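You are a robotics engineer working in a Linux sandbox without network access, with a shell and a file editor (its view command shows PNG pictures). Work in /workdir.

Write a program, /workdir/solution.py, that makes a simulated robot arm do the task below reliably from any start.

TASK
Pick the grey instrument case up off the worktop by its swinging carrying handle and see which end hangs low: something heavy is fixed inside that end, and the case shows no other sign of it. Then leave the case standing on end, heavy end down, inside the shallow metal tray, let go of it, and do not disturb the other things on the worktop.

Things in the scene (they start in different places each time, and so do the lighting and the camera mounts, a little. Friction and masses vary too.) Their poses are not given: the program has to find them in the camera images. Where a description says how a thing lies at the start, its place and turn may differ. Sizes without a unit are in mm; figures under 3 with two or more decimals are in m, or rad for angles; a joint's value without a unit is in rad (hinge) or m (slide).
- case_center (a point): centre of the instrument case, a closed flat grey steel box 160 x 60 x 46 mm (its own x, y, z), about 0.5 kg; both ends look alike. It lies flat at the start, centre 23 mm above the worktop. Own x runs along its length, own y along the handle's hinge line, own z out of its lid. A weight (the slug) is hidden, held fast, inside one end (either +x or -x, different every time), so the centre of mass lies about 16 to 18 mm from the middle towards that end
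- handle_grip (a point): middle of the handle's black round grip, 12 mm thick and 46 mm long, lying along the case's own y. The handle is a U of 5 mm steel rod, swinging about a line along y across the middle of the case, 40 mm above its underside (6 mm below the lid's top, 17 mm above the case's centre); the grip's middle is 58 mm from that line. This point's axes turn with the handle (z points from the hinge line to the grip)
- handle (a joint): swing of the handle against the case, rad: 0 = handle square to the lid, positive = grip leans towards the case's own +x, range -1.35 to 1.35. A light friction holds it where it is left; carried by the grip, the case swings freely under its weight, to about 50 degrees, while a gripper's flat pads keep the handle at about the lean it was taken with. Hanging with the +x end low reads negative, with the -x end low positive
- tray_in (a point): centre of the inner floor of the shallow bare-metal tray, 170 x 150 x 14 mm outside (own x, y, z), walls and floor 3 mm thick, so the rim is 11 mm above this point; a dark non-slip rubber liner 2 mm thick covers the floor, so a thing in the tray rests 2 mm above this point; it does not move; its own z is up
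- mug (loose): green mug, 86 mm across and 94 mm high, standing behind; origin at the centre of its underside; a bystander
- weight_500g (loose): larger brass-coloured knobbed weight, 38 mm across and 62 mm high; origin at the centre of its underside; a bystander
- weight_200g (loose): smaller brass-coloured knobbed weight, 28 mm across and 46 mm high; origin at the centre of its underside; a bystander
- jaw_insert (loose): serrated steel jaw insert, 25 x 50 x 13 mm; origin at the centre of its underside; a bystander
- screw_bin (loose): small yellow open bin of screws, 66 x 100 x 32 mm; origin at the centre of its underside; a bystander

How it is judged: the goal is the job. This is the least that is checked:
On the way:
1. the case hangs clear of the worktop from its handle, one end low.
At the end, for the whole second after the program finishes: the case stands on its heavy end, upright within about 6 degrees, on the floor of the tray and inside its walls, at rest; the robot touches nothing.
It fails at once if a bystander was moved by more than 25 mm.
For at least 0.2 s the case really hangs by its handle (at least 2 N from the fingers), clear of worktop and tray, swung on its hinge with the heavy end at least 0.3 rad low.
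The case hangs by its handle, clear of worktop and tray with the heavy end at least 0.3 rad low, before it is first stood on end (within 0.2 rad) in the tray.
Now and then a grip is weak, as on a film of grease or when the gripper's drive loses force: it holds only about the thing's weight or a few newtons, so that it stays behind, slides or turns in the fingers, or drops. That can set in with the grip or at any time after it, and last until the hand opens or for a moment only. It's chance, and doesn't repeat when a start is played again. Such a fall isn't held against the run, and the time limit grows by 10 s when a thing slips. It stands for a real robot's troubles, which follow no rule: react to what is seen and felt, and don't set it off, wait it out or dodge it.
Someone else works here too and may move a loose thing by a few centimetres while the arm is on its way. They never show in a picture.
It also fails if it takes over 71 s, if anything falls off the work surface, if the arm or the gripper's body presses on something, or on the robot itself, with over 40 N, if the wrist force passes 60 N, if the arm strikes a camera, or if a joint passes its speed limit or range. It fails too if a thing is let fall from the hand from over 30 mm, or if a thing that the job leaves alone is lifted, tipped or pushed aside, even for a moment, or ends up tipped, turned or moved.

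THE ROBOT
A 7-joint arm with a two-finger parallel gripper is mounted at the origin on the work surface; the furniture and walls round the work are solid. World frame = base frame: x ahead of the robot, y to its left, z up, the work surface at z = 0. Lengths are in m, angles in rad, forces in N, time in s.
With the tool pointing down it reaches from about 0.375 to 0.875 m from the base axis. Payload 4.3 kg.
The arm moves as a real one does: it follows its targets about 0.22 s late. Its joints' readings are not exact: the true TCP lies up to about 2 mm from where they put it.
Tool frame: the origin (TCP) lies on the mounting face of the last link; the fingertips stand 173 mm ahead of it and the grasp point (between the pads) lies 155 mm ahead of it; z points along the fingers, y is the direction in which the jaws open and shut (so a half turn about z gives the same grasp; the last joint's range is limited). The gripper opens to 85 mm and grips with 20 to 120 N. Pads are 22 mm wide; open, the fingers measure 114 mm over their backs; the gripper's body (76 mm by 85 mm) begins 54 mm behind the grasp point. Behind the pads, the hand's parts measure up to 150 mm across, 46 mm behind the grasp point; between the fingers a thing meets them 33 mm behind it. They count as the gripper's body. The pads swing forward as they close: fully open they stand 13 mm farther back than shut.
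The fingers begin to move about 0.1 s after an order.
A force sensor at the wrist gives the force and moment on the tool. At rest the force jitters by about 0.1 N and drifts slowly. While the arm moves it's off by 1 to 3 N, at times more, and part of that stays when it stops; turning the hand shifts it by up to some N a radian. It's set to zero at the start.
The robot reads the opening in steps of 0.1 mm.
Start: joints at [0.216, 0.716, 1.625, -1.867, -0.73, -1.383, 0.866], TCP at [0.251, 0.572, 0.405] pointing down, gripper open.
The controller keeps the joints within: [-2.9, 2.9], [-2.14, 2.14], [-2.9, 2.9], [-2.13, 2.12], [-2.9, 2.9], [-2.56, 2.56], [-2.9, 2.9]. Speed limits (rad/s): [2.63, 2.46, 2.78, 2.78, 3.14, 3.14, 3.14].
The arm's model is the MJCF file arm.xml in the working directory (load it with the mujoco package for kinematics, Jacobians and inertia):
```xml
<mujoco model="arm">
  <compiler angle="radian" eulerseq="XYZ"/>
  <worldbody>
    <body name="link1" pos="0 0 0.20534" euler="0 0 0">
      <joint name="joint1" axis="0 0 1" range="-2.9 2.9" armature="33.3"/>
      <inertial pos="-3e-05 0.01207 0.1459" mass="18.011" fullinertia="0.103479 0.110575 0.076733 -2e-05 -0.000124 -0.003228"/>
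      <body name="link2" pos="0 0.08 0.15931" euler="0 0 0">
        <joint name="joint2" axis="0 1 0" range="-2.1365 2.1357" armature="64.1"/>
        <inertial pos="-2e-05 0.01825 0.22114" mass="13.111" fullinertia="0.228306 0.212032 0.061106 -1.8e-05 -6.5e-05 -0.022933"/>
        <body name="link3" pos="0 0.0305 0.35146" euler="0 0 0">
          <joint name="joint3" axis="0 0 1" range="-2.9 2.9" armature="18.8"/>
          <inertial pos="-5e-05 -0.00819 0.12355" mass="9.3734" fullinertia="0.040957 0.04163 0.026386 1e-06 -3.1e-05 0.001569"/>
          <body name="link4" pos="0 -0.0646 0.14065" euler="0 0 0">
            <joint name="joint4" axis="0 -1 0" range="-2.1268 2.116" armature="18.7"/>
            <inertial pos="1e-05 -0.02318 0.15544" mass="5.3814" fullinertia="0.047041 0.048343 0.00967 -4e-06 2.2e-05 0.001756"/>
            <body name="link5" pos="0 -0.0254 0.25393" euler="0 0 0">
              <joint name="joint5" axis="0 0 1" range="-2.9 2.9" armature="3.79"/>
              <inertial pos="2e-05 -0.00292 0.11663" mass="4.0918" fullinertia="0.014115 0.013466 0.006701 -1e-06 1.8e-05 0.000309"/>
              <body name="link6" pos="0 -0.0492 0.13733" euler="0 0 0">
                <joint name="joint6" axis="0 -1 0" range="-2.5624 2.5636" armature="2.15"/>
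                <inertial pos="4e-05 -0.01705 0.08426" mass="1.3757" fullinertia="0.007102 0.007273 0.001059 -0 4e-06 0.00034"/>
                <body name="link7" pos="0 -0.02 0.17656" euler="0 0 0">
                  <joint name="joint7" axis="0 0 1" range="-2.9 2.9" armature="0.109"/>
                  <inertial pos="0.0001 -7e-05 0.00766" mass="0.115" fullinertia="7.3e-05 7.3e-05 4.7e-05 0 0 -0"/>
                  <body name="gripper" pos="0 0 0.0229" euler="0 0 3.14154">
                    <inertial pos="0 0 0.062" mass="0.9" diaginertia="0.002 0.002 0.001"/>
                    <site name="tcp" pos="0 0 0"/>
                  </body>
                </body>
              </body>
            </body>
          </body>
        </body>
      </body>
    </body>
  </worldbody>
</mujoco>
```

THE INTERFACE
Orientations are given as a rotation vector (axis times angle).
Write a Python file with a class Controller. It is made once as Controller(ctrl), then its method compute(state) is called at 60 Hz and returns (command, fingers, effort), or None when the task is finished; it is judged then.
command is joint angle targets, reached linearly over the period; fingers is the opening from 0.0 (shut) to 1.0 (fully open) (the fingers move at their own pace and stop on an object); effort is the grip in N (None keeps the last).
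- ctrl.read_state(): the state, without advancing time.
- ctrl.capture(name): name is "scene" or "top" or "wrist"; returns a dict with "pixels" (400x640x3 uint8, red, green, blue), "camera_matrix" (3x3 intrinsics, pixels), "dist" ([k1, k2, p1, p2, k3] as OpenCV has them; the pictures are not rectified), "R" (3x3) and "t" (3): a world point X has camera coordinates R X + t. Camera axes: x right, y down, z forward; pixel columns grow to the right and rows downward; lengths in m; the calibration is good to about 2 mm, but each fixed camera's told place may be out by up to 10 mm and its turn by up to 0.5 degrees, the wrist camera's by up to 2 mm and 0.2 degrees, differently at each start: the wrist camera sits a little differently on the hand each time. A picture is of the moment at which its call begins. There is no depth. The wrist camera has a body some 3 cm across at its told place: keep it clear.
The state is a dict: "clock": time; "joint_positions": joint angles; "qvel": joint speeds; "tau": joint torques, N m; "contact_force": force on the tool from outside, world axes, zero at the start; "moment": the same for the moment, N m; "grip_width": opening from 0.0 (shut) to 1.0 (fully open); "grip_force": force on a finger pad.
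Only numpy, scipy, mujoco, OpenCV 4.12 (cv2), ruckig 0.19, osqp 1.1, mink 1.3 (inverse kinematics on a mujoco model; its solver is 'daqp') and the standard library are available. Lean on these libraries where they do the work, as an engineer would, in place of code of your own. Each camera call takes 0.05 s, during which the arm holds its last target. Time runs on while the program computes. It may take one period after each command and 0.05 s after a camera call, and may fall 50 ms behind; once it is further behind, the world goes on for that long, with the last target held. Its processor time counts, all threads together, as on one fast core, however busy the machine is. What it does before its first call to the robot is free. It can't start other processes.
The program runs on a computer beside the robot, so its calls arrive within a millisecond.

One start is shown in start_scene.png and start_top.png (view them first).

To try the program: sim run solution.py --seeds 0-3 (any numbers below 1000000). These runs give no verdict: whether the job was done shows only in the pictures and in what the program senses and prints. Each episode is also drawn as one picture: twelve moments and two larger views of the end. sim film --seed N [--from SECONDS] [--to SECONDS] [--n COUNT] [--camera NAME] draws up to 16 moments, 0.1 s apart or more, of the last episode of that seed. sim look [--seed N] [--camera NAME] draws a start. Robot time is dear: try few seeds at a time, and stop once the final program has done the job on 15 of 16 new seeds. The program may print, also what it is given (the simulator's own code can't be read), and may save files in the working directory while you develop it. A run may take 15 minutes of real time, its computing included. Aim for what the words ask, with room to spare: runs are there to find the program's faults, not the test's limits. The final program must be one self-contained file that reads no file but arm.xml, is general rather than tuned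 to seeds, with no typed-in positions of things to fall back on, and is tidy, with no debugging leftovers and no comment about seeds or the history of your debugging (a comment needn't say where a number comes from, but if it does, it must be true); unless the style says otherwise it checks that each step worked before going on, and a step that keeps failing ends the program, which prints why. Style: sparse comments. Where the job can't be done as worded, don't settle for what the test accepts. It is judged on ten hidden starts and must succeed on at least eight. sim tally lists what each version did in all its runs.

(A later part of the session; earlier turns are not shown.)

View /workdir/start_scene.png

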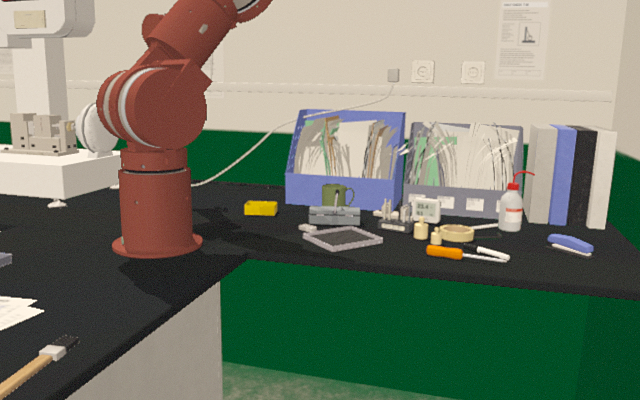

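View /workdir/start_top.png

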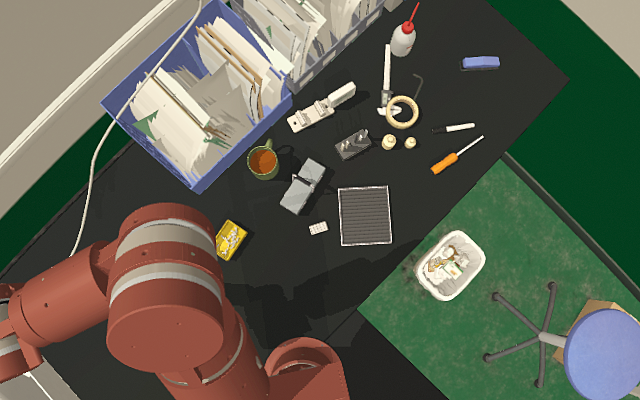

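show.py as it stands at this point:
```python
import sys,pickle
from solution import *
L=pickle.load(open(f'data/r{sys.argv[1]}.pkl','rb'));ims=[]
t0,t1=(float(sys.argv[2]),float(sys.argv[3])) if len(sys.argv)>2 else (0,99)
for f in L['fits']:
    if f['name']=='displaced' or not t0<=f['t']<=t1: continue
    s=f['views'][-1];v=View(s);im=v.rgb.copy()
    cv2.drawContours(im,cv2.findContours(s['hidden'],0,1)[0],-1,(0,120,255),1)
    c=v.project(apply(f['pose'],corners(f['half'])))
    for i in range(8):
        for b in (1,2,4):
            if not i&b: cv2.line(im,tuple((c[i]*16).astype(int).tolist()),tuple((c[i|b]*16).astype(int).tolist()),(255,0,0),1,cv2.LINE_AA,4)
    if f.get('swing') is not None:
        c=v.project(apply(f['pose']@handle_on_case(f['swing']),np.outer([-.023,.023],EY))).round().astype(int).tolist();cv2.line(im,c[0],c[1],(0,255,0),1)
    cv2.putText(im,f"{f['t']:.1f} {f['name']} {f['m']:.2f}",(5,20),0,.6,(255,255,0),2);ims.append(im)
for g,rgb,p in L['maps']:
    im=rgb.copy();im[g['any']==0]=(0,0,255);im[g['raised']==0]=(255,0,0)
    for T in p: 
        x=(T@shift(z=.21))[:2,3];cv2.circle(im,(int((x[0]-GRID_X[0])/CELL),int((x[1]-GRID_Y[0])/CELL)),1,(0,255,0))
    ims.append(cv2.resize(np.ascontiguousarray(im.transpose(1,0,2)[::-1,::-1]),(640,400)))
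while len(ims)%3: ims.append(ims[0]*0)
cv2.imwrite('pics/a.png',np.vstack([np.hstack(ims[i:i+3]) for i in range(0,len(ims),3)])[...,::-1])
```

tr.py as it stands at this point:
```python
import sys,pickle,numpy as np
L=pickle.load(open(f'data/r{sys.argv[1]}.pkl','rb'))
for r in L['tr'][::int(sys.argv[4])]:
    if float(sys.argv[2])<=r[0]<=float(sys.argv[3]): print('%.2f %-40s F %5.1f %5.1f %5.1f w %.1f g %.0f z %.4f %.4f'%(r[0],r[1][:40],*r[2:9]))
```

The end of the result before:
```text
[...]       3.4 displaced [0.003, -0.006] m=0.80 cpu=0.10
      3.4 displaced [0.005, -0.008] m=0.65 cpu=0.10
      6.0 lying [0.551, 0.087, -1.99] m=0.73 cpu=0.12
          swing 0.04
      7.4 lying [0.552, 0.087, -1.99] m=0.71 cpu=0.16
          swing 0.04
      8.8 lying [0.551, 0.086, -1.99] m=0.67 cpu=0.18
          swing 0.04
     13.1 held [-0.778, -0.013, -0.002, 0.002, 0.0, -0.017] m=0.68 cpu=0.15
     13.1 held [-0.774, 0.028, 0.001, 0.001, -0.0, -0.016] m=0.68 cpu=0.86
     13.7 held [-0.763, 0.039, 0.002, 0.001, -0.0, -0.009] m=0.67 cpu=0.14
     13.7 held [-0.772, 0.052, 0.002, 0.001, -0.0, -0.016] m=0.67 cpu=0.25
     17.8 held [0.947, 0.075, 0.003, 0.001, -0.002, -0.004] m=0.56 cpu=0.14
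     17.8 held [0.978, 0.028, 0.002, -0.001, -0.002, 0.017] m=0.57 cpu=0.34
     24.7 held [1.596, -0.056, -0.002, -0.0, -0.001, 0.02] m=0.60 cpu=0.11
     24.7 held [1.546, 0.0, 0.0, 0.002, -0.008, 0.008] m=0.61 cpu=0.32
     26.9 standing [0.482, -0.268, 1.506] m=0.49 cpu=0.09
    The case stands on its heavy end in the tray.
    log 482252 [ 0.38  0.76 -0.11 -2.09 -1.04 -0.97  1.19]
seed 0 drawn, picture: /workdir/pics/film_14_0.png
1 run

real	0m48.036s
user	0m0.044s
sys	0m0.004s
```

```bash
cd /workdir; python show.py 482252; python tr.py 482252 8.8 27 10
```

View /workdir/pics/a.png

View /workdir/pics/film_14_0.png

```text
8.98 take_handle/pinch/set_fingers/wait/tick  F   5.4  -8.1   0.2 w 44.0 g 0 z 0.2543 0.2538
9.15 take_handle/pinch/set_fingers/wait/tick  F   5.6  -8.1   0.1 w 23.3 g 0 z 0.2542 0.2538
9.32 take_handle/pinch                        F   5.5  -8.1   0.2 w 19.9 g 0 z 0.2540 0.2539
9.48 take_handle/pinch                        F   5.3  -8.2   3.9 w 11.1 g 21 z 0.2540 0.2551
9.65 take_handle/pinch/set_fingers/wait/tick  F   5.2  -8.3   4.4 w 11.1 g 21 z 0.2540 0.2558
9.82 take_handle/pinch/set_fingers/wait/tick  F   5.3  -8.2   4.3 w 11.1 g 21 z 0.2540 0.2558
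9.98 lift/follow/follow/tick                  F   7.0 -10.1   1.3 w 11.1 g 20 z 0.2541 0.2567
10.15 lift/follow/follow/tick                  F   6.5  -7.3  -5.1 w 11.1 g 20 z 0.2549 0.2617
10.32 lift/follow/follow/wait/tick             F   4.3  -8.7  -4.5 w 11.1 g 20 z 0.2590 0.2620
10.48 lift/wait/tick                           F   5.7  -7.7  -4.4 w 9.9 g 58 z 0.2626 0.2620
10.65 lift/move/follow/follow/tick             F   5.8  -7.7  -4.6 w 9.9 g 58 z 0.2627 0.2624
10.82 lift/move/follow/follow/tick             F   5.7  -7.8  -4.7 w 9.9 g 58 z 0.2627 0.2661
10.98 lift/move/follow/follow/tick             F   6.2  -8.4  -5.4 w 9.9 g 58 z 0.2633 0.2735
11.15 lift/move/follow/follow/tick             F   5.1  -7.4  -5.6 w 9.9 g 58 z 0.2696 0.2819
11.32 lift/move/follow/follow/tick             F   5.4  -8.2  -5.1 w 9.9 g 58 z 0.2794 0.2902
11.48 lift/move/follow/follow/tick             F   5.5  -8.0  -5.9 w 9.9 g 58 z 0.2877 0.2985
11.65 lift/move/follow/follow/tick             F   5.6  -8.4  -4.9 w 9.9 g 58 z 0.2955 0.3069
11.82 lift/move/follow/follow/tick             F   5.3  -8.3  -5.6 w 9.8 g 59 z 0.3038 0.3152
11.98 lift/move/follow/follow/tick             F   5.7  -8.2  -5.5 w 9.8 g 59 z 0.3122 0.3235
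12.15 lift/move/follow/follow/tick             F   6.0  -8.2  -5.6 w 9.8 g 59 z 0.3205 0.3310
12.32 lift/move/follow/follow/tick             F   5.7  -7.8  -5.5 w 9.8 g 59 z 0.3284 0.3349
12.48 lift/move/follow/follow/wait/tick        F   5.6  -7.8  -5.1 w 9.8 g 59 z 0.3336 0.3354
12.65 lift/move/follow/follow/wait/tick        F   5.7  -7.9  -5.4 w 9.8 g 59 z 0.3350 0.3354
12.82 lift/move/follow/follow/wait/tick        F   5.6  -7.9  -5.6 w 9.8 g 59 z 0.3350 0.3354
12.98 lift/move/follow/follow/wait/tick        F   5.7  -8.0  -5.4 w 9.8 g 59 z 0.3351 0.3354
14.15 carry/follow/follow/tick                 F   5.5  -8.0  -5.5 w 9.8 g 59 z 0.3355 0.3354
14.32 carry/follow/follow/tick                 F   5.5  -7.8  -5.5 w 9.8 g 59 z 0.3355 0.3353
14.48 carry/follow/follow/tick                 F   5.5  -7.6  -5.4 w 9.8 g 59 z 0.3366 0.3349
14.65 carry/follow/follow/tick                 F   5.7  -7.8  -5.1 w 9.8 g 59 z 0.3369 0.3343
14.82 carry/follow/follow/tick                 F   5.3  -7.1  -5.2 w 9.8 g 59 z 0.3347 0.3335
14.98 carry/follow/follow/tick                 F   5.1  -7.2  -5.9 w 9.8 g 59 z 0.3339 0.3326
15.15 carry/follow/follow/tick                 F   4.9  -6.5  -5.6 w 9.8 g 59 z 0.3332 0.3317
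15.32 carry/follow/follow/tick                 F   5.2  -7.6  -6.0 w 9.8 g 59 z 0.3327 0.3308
15.48 carry/follow/follow/tick                 F   5.2  -7.2  -5.0 w 9.8 g 59 z 0.3318 0.3299
15.65 carry/follow/follow/tick                 F   6.2  -7.7  -6.0 w 9.8 g 59 z 0.3307 0.3289
15.82 carry/follow/follow/tick                 F   5.7  -6.5  -5.6 w 9.8 g 59 z 0.3307 0.3280
15.98 carry/follow/follow/tick                 F   5.7  -6.3  -5.4 w 9.8 g 59 z 0.3310 0.3271
16.15 carry/follow/follow/tick                 F   6.1  -6.1  -6.3 w 9.8 g 59 z 0.3300 0.3262
16.32 carry/follow/follow/tick                 F   6.0  -6.1  -5.7 w 9.8 g 59 z 0.3288 0.3253
16.48 carry/follow/follow/tick                 F   5.6  -6.0  -6.3 w 9.8 g 59 z 0.3276 0.3245
16.65 carry/follow/follow/tick                 F   5.8  -6.1  -5.6 w 9.8 g 59 z 0.3265 0.3240
16.82 carry/follow/follow/tick                 F   5.7  -5.7  -5.3 w 9.8 g 59 z 0.3246 0.3236
16.98 carry/follow/follow/tick                 F   5.6  -5.8  -5.7 w 9.8 g 59 z 0.3231 0.3236
17.15 carry/follow/follow/wait/tick            F   5.5  -5.5  -5.6 w 9.8 g 59 z 0.3233 0.3236
17.32 carry/follow/follow/wait/tick            F   5.4  -5.5  -5.9 w 9.8 g 59 z 0.3235 0.3236
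17.48 stand_up/wait/tick                       F   5.4  -5.5  -6.2 w 9.8 g 59 z 0.3236 0.3236
17.65 stand_up/wait/tick                       F   5.2  -5.4  -6.3 w 9.8 g 59 z 0.3236 0.3236
18.07 stand_up/set_edge_down/touch_down/move/f F   5.3  -5.1  -5.8 w 9.8 g 59 z 0.3236 0.3233
18.23 stand_up/set_edge_down/touch_down/move/f F   5.1  -5.5  -5.9 w 9.8 g 59 z 0.3236 0.3197
18.40 stand_up/set_edge_down/touch_down/move/f F   5.6  -5.3  -5.5 w 9.8 g 59 z 0.3227 0.3132
18.57 stand_up/set_edge_down/touch_down/move/f F   5.7  -5.0  -5.4 w 9.8 g 59 z 0.3169 0.3090
18.73 stand_up/set_edge_down/touch_down/move/f F   5.0  -5.3  -6.1 w 9.8 g 59 z 0.3100 0.3086
18.90 stand_up/set_edge_down/touch_down/move/f F   5.9  -5.2  -5.8 w 9.8 g 59 z 0.3087 0.3086
19.07 stand_up/set_edge_down/touch_down/move/f F   5.5  -5.5  -5.9 w 9.8 g 59 z 0.3087 0.3086
19.23 stand_up/set_edge_down/touch_down/tick   F   5.4  -5.2  -5.7 w 9.8 g 59 z 0.3085 0.3078
19.40 stand_up/set_edge_down/touch_down/tick   F   5.3  -5.6  -6.1 w 9.8 g 59 z 0.3084 0.3068
19.57 stand_up/set_edge_down/touch_down/tick   F   5.7  -5.4  -5.6 w 9.8 g 59 z 0.3078 0.3058
19.73 stand_up/set_edge_down/touch_down/tick   F   5.4  -5.3  -5.5 w 9.8 g 59 z 0.3062 0.3048
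19.90 stand_up/set_edge_down/touch_down/tick   F   5.2  -5.4  -5.7 w 9.8 g 59 z 0.3051 0.3038
20.07 stand_up/set_edge_down/touch_down/tick   F   5.6  -5.3  -5.8 w 9.8 g 59 z 0.3042 0.3028
20.23 stand_up/set_edge_down/touch_down/tick   F   5.4  -5.4  -5.9 w 9.8 g 59 z 0.3032 0.3018
20.40 stand_up/set_edge_down/touch_down/tick   F   5.4  -5.4  -5.7 w 9.8 g 59 z 0.3021 0.3008
20.57 stand_up/set_edge_down/touch_down/tick   F   5.6  -5.4  -5.8 w 9.8 g 59 z 0.3011 0.2998
20.73 stand_up/roll/tick                       F   5.2  -6.2   0.3 w 9.8 g 60 z 0.3003 0.3000
20.90 stand_up/roll/tick                       F   5.2  -6.6   1.6 w 9.8 g 60 z 0.3001 0.2997
21.07 stand_up/roll/tick                       F   6.0  -7.1   4.0 w 9.8 g 60 z 0.2997 0.2991
21.23 stand_up/roll/tick                       F   8.6  -8.1   8.2 w 9.8 g 61 z 0.2985 0.2981
21.40 stand_up/roll/tick                       F   9.1  -7.5   8.9 w 9.8 g 61 z 0.2971 0.2964
21.57 stand_up/roll/tick                       F   8.9  -6.7   3.7 w 9.8 g 60 z 0.2954 0.2940
21.73 stand_up/roll/tick                       F   8.8  -6.3   2.6 w 9.8 g 60 z 0.2931 0.2910
21.90 stand_up/roll/tick                       F   8.4  -6.3   1.4 w 9.8 g 60 z 0.2903 0.2874
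22.07 stand_up/roll/tick                       F   8.7  -6.2   0.3 w 9.8 g 60 z 0.2870 0.2834
22.23 stand_up/roll/tick                       F   7.8  -6.2  -1.0 w 9.8 g 60 z 0.2832 0.2788
22.40 stand_up/roll/tick                       F   7.8  -5.8  -2.3 w 9.8 g 60 z 0.2789 0.2738
22.57 stand_up/roll/tick                       F   7.8  -6.2  -2.5 w 9.8 g 60 z 0.2742 0.2683
22.73 stand_up/roll/tick                       F   7.5  -6.0  -2.5 w 9.8 g 60 z 0.2691 0.2624
22.90 stand_up/roll/tick                       F   7.6  -5.5  -1.6 w 9.8 g 60 z 0.2635 0.2562
23.07 stand_up/roll/tick                       F   7.2  -3.3   6.0 w 9.8 g 60 z 0.2571 0.2498
23.23 stand_up/roll/tick                       F   7.0  -4.1   1.7 w 9.8 g 60 z 0.2508 0.2432
23.40 stand_up/roll/tick                       F   7.0  -5.3  -0.7 w 9.8 g 60 z 0.2443 0.2361
23.57 stand_up/roll/tick                       F   7.4  -5.2  -1.9 w 9.8 g 60 z 0.2374 0.2286
23.73 stand_up/roll/tick                       F   6.7  -6.5  -4.2 w 9.8 g 59 z 0.2315 0.2220
23.90 stand_up/roll/tick                       F   7.1  -5.9  -3.0 w 9.8 g 60 z 0.2246 0.2174
24.07 stand_up/roll/tick                       F   3.9  -4.0  -0.4 w 9.8 g 60 z 0.2186 0.2150
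24.23 stand_up/roll/tick                       F   4.8  -6.7  -2.6 w 9.8 g 60 z 0.2161 0.2146
24.40 stand_up/roll/tick                       F   4.7  -7.7  -3.6 w 9.8 g 60 z 0.2152 0.2145
24.57 stand_up/roll/tick                       F   4.3  -7.6  -3.4 w 9.8 g 60 z 0.2150 0.2143
24.98 let_go/set_fingers/wait/tick             F   3.7  -7.2  -0.6 w 9.8 g 60 z 0.2144 0.2142
25.14 let_go/set_fingers/wait/tick             F   5.4  -6.3  -0.8 w 28.1 g 0 z 0.2143 0.2142
25.31 let_go/move/follow/follow/tick           F   5.4  -6.3  -0.8 w 34.0 g 0 z 0.2143 0.2142
25.48 let_go/move/follow/follow/tick           F   5.4  -6.1  -1.0 w 34.0 g 0 z 0.2143 0.2160
25.64 let_go/move/follow/follow/tick           F   5.3  -6.4  -1.2 w 34.0 g 0 z 0.2142 0.2224
25.81 let_go/move/follow/follow/tick           F   5.2  -6.6  -1.2 w 34.0 g 0 z 0.2183 0.2323
25.98 let_go/move/follow/follow/tick           F   4.9  -6.1  -0.7 w 34.0 g 0 z 0.2287 0.2424
26.14 let_go/move/follow/follow/tick           F   6.0  -6.6  -1.7 w 34.0 g 0 z 0.2395 0.2514
26.31 let_go/move/follow/follow/tick           F   5.6  -6.0  -1.0 w 34.0 g 0 z 0.2486 0.2561
26.48 let_go/move/follow/follow/wait/tick      F   5.5  -6.3  -0.8 w 34.0 g 0 z 0.2545 0.2567
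26.64 let_go/move/follow/follow/wait/tick      F   5.4  -6.2  -1.0 w 34.0 g 0 z 0.2562 0.2567
26.81 let_go/move/follow/follow/wait/tick      F   5.4  -6.5  -1.1 w 34.0 g 0 z 0.2562 0.2567
```

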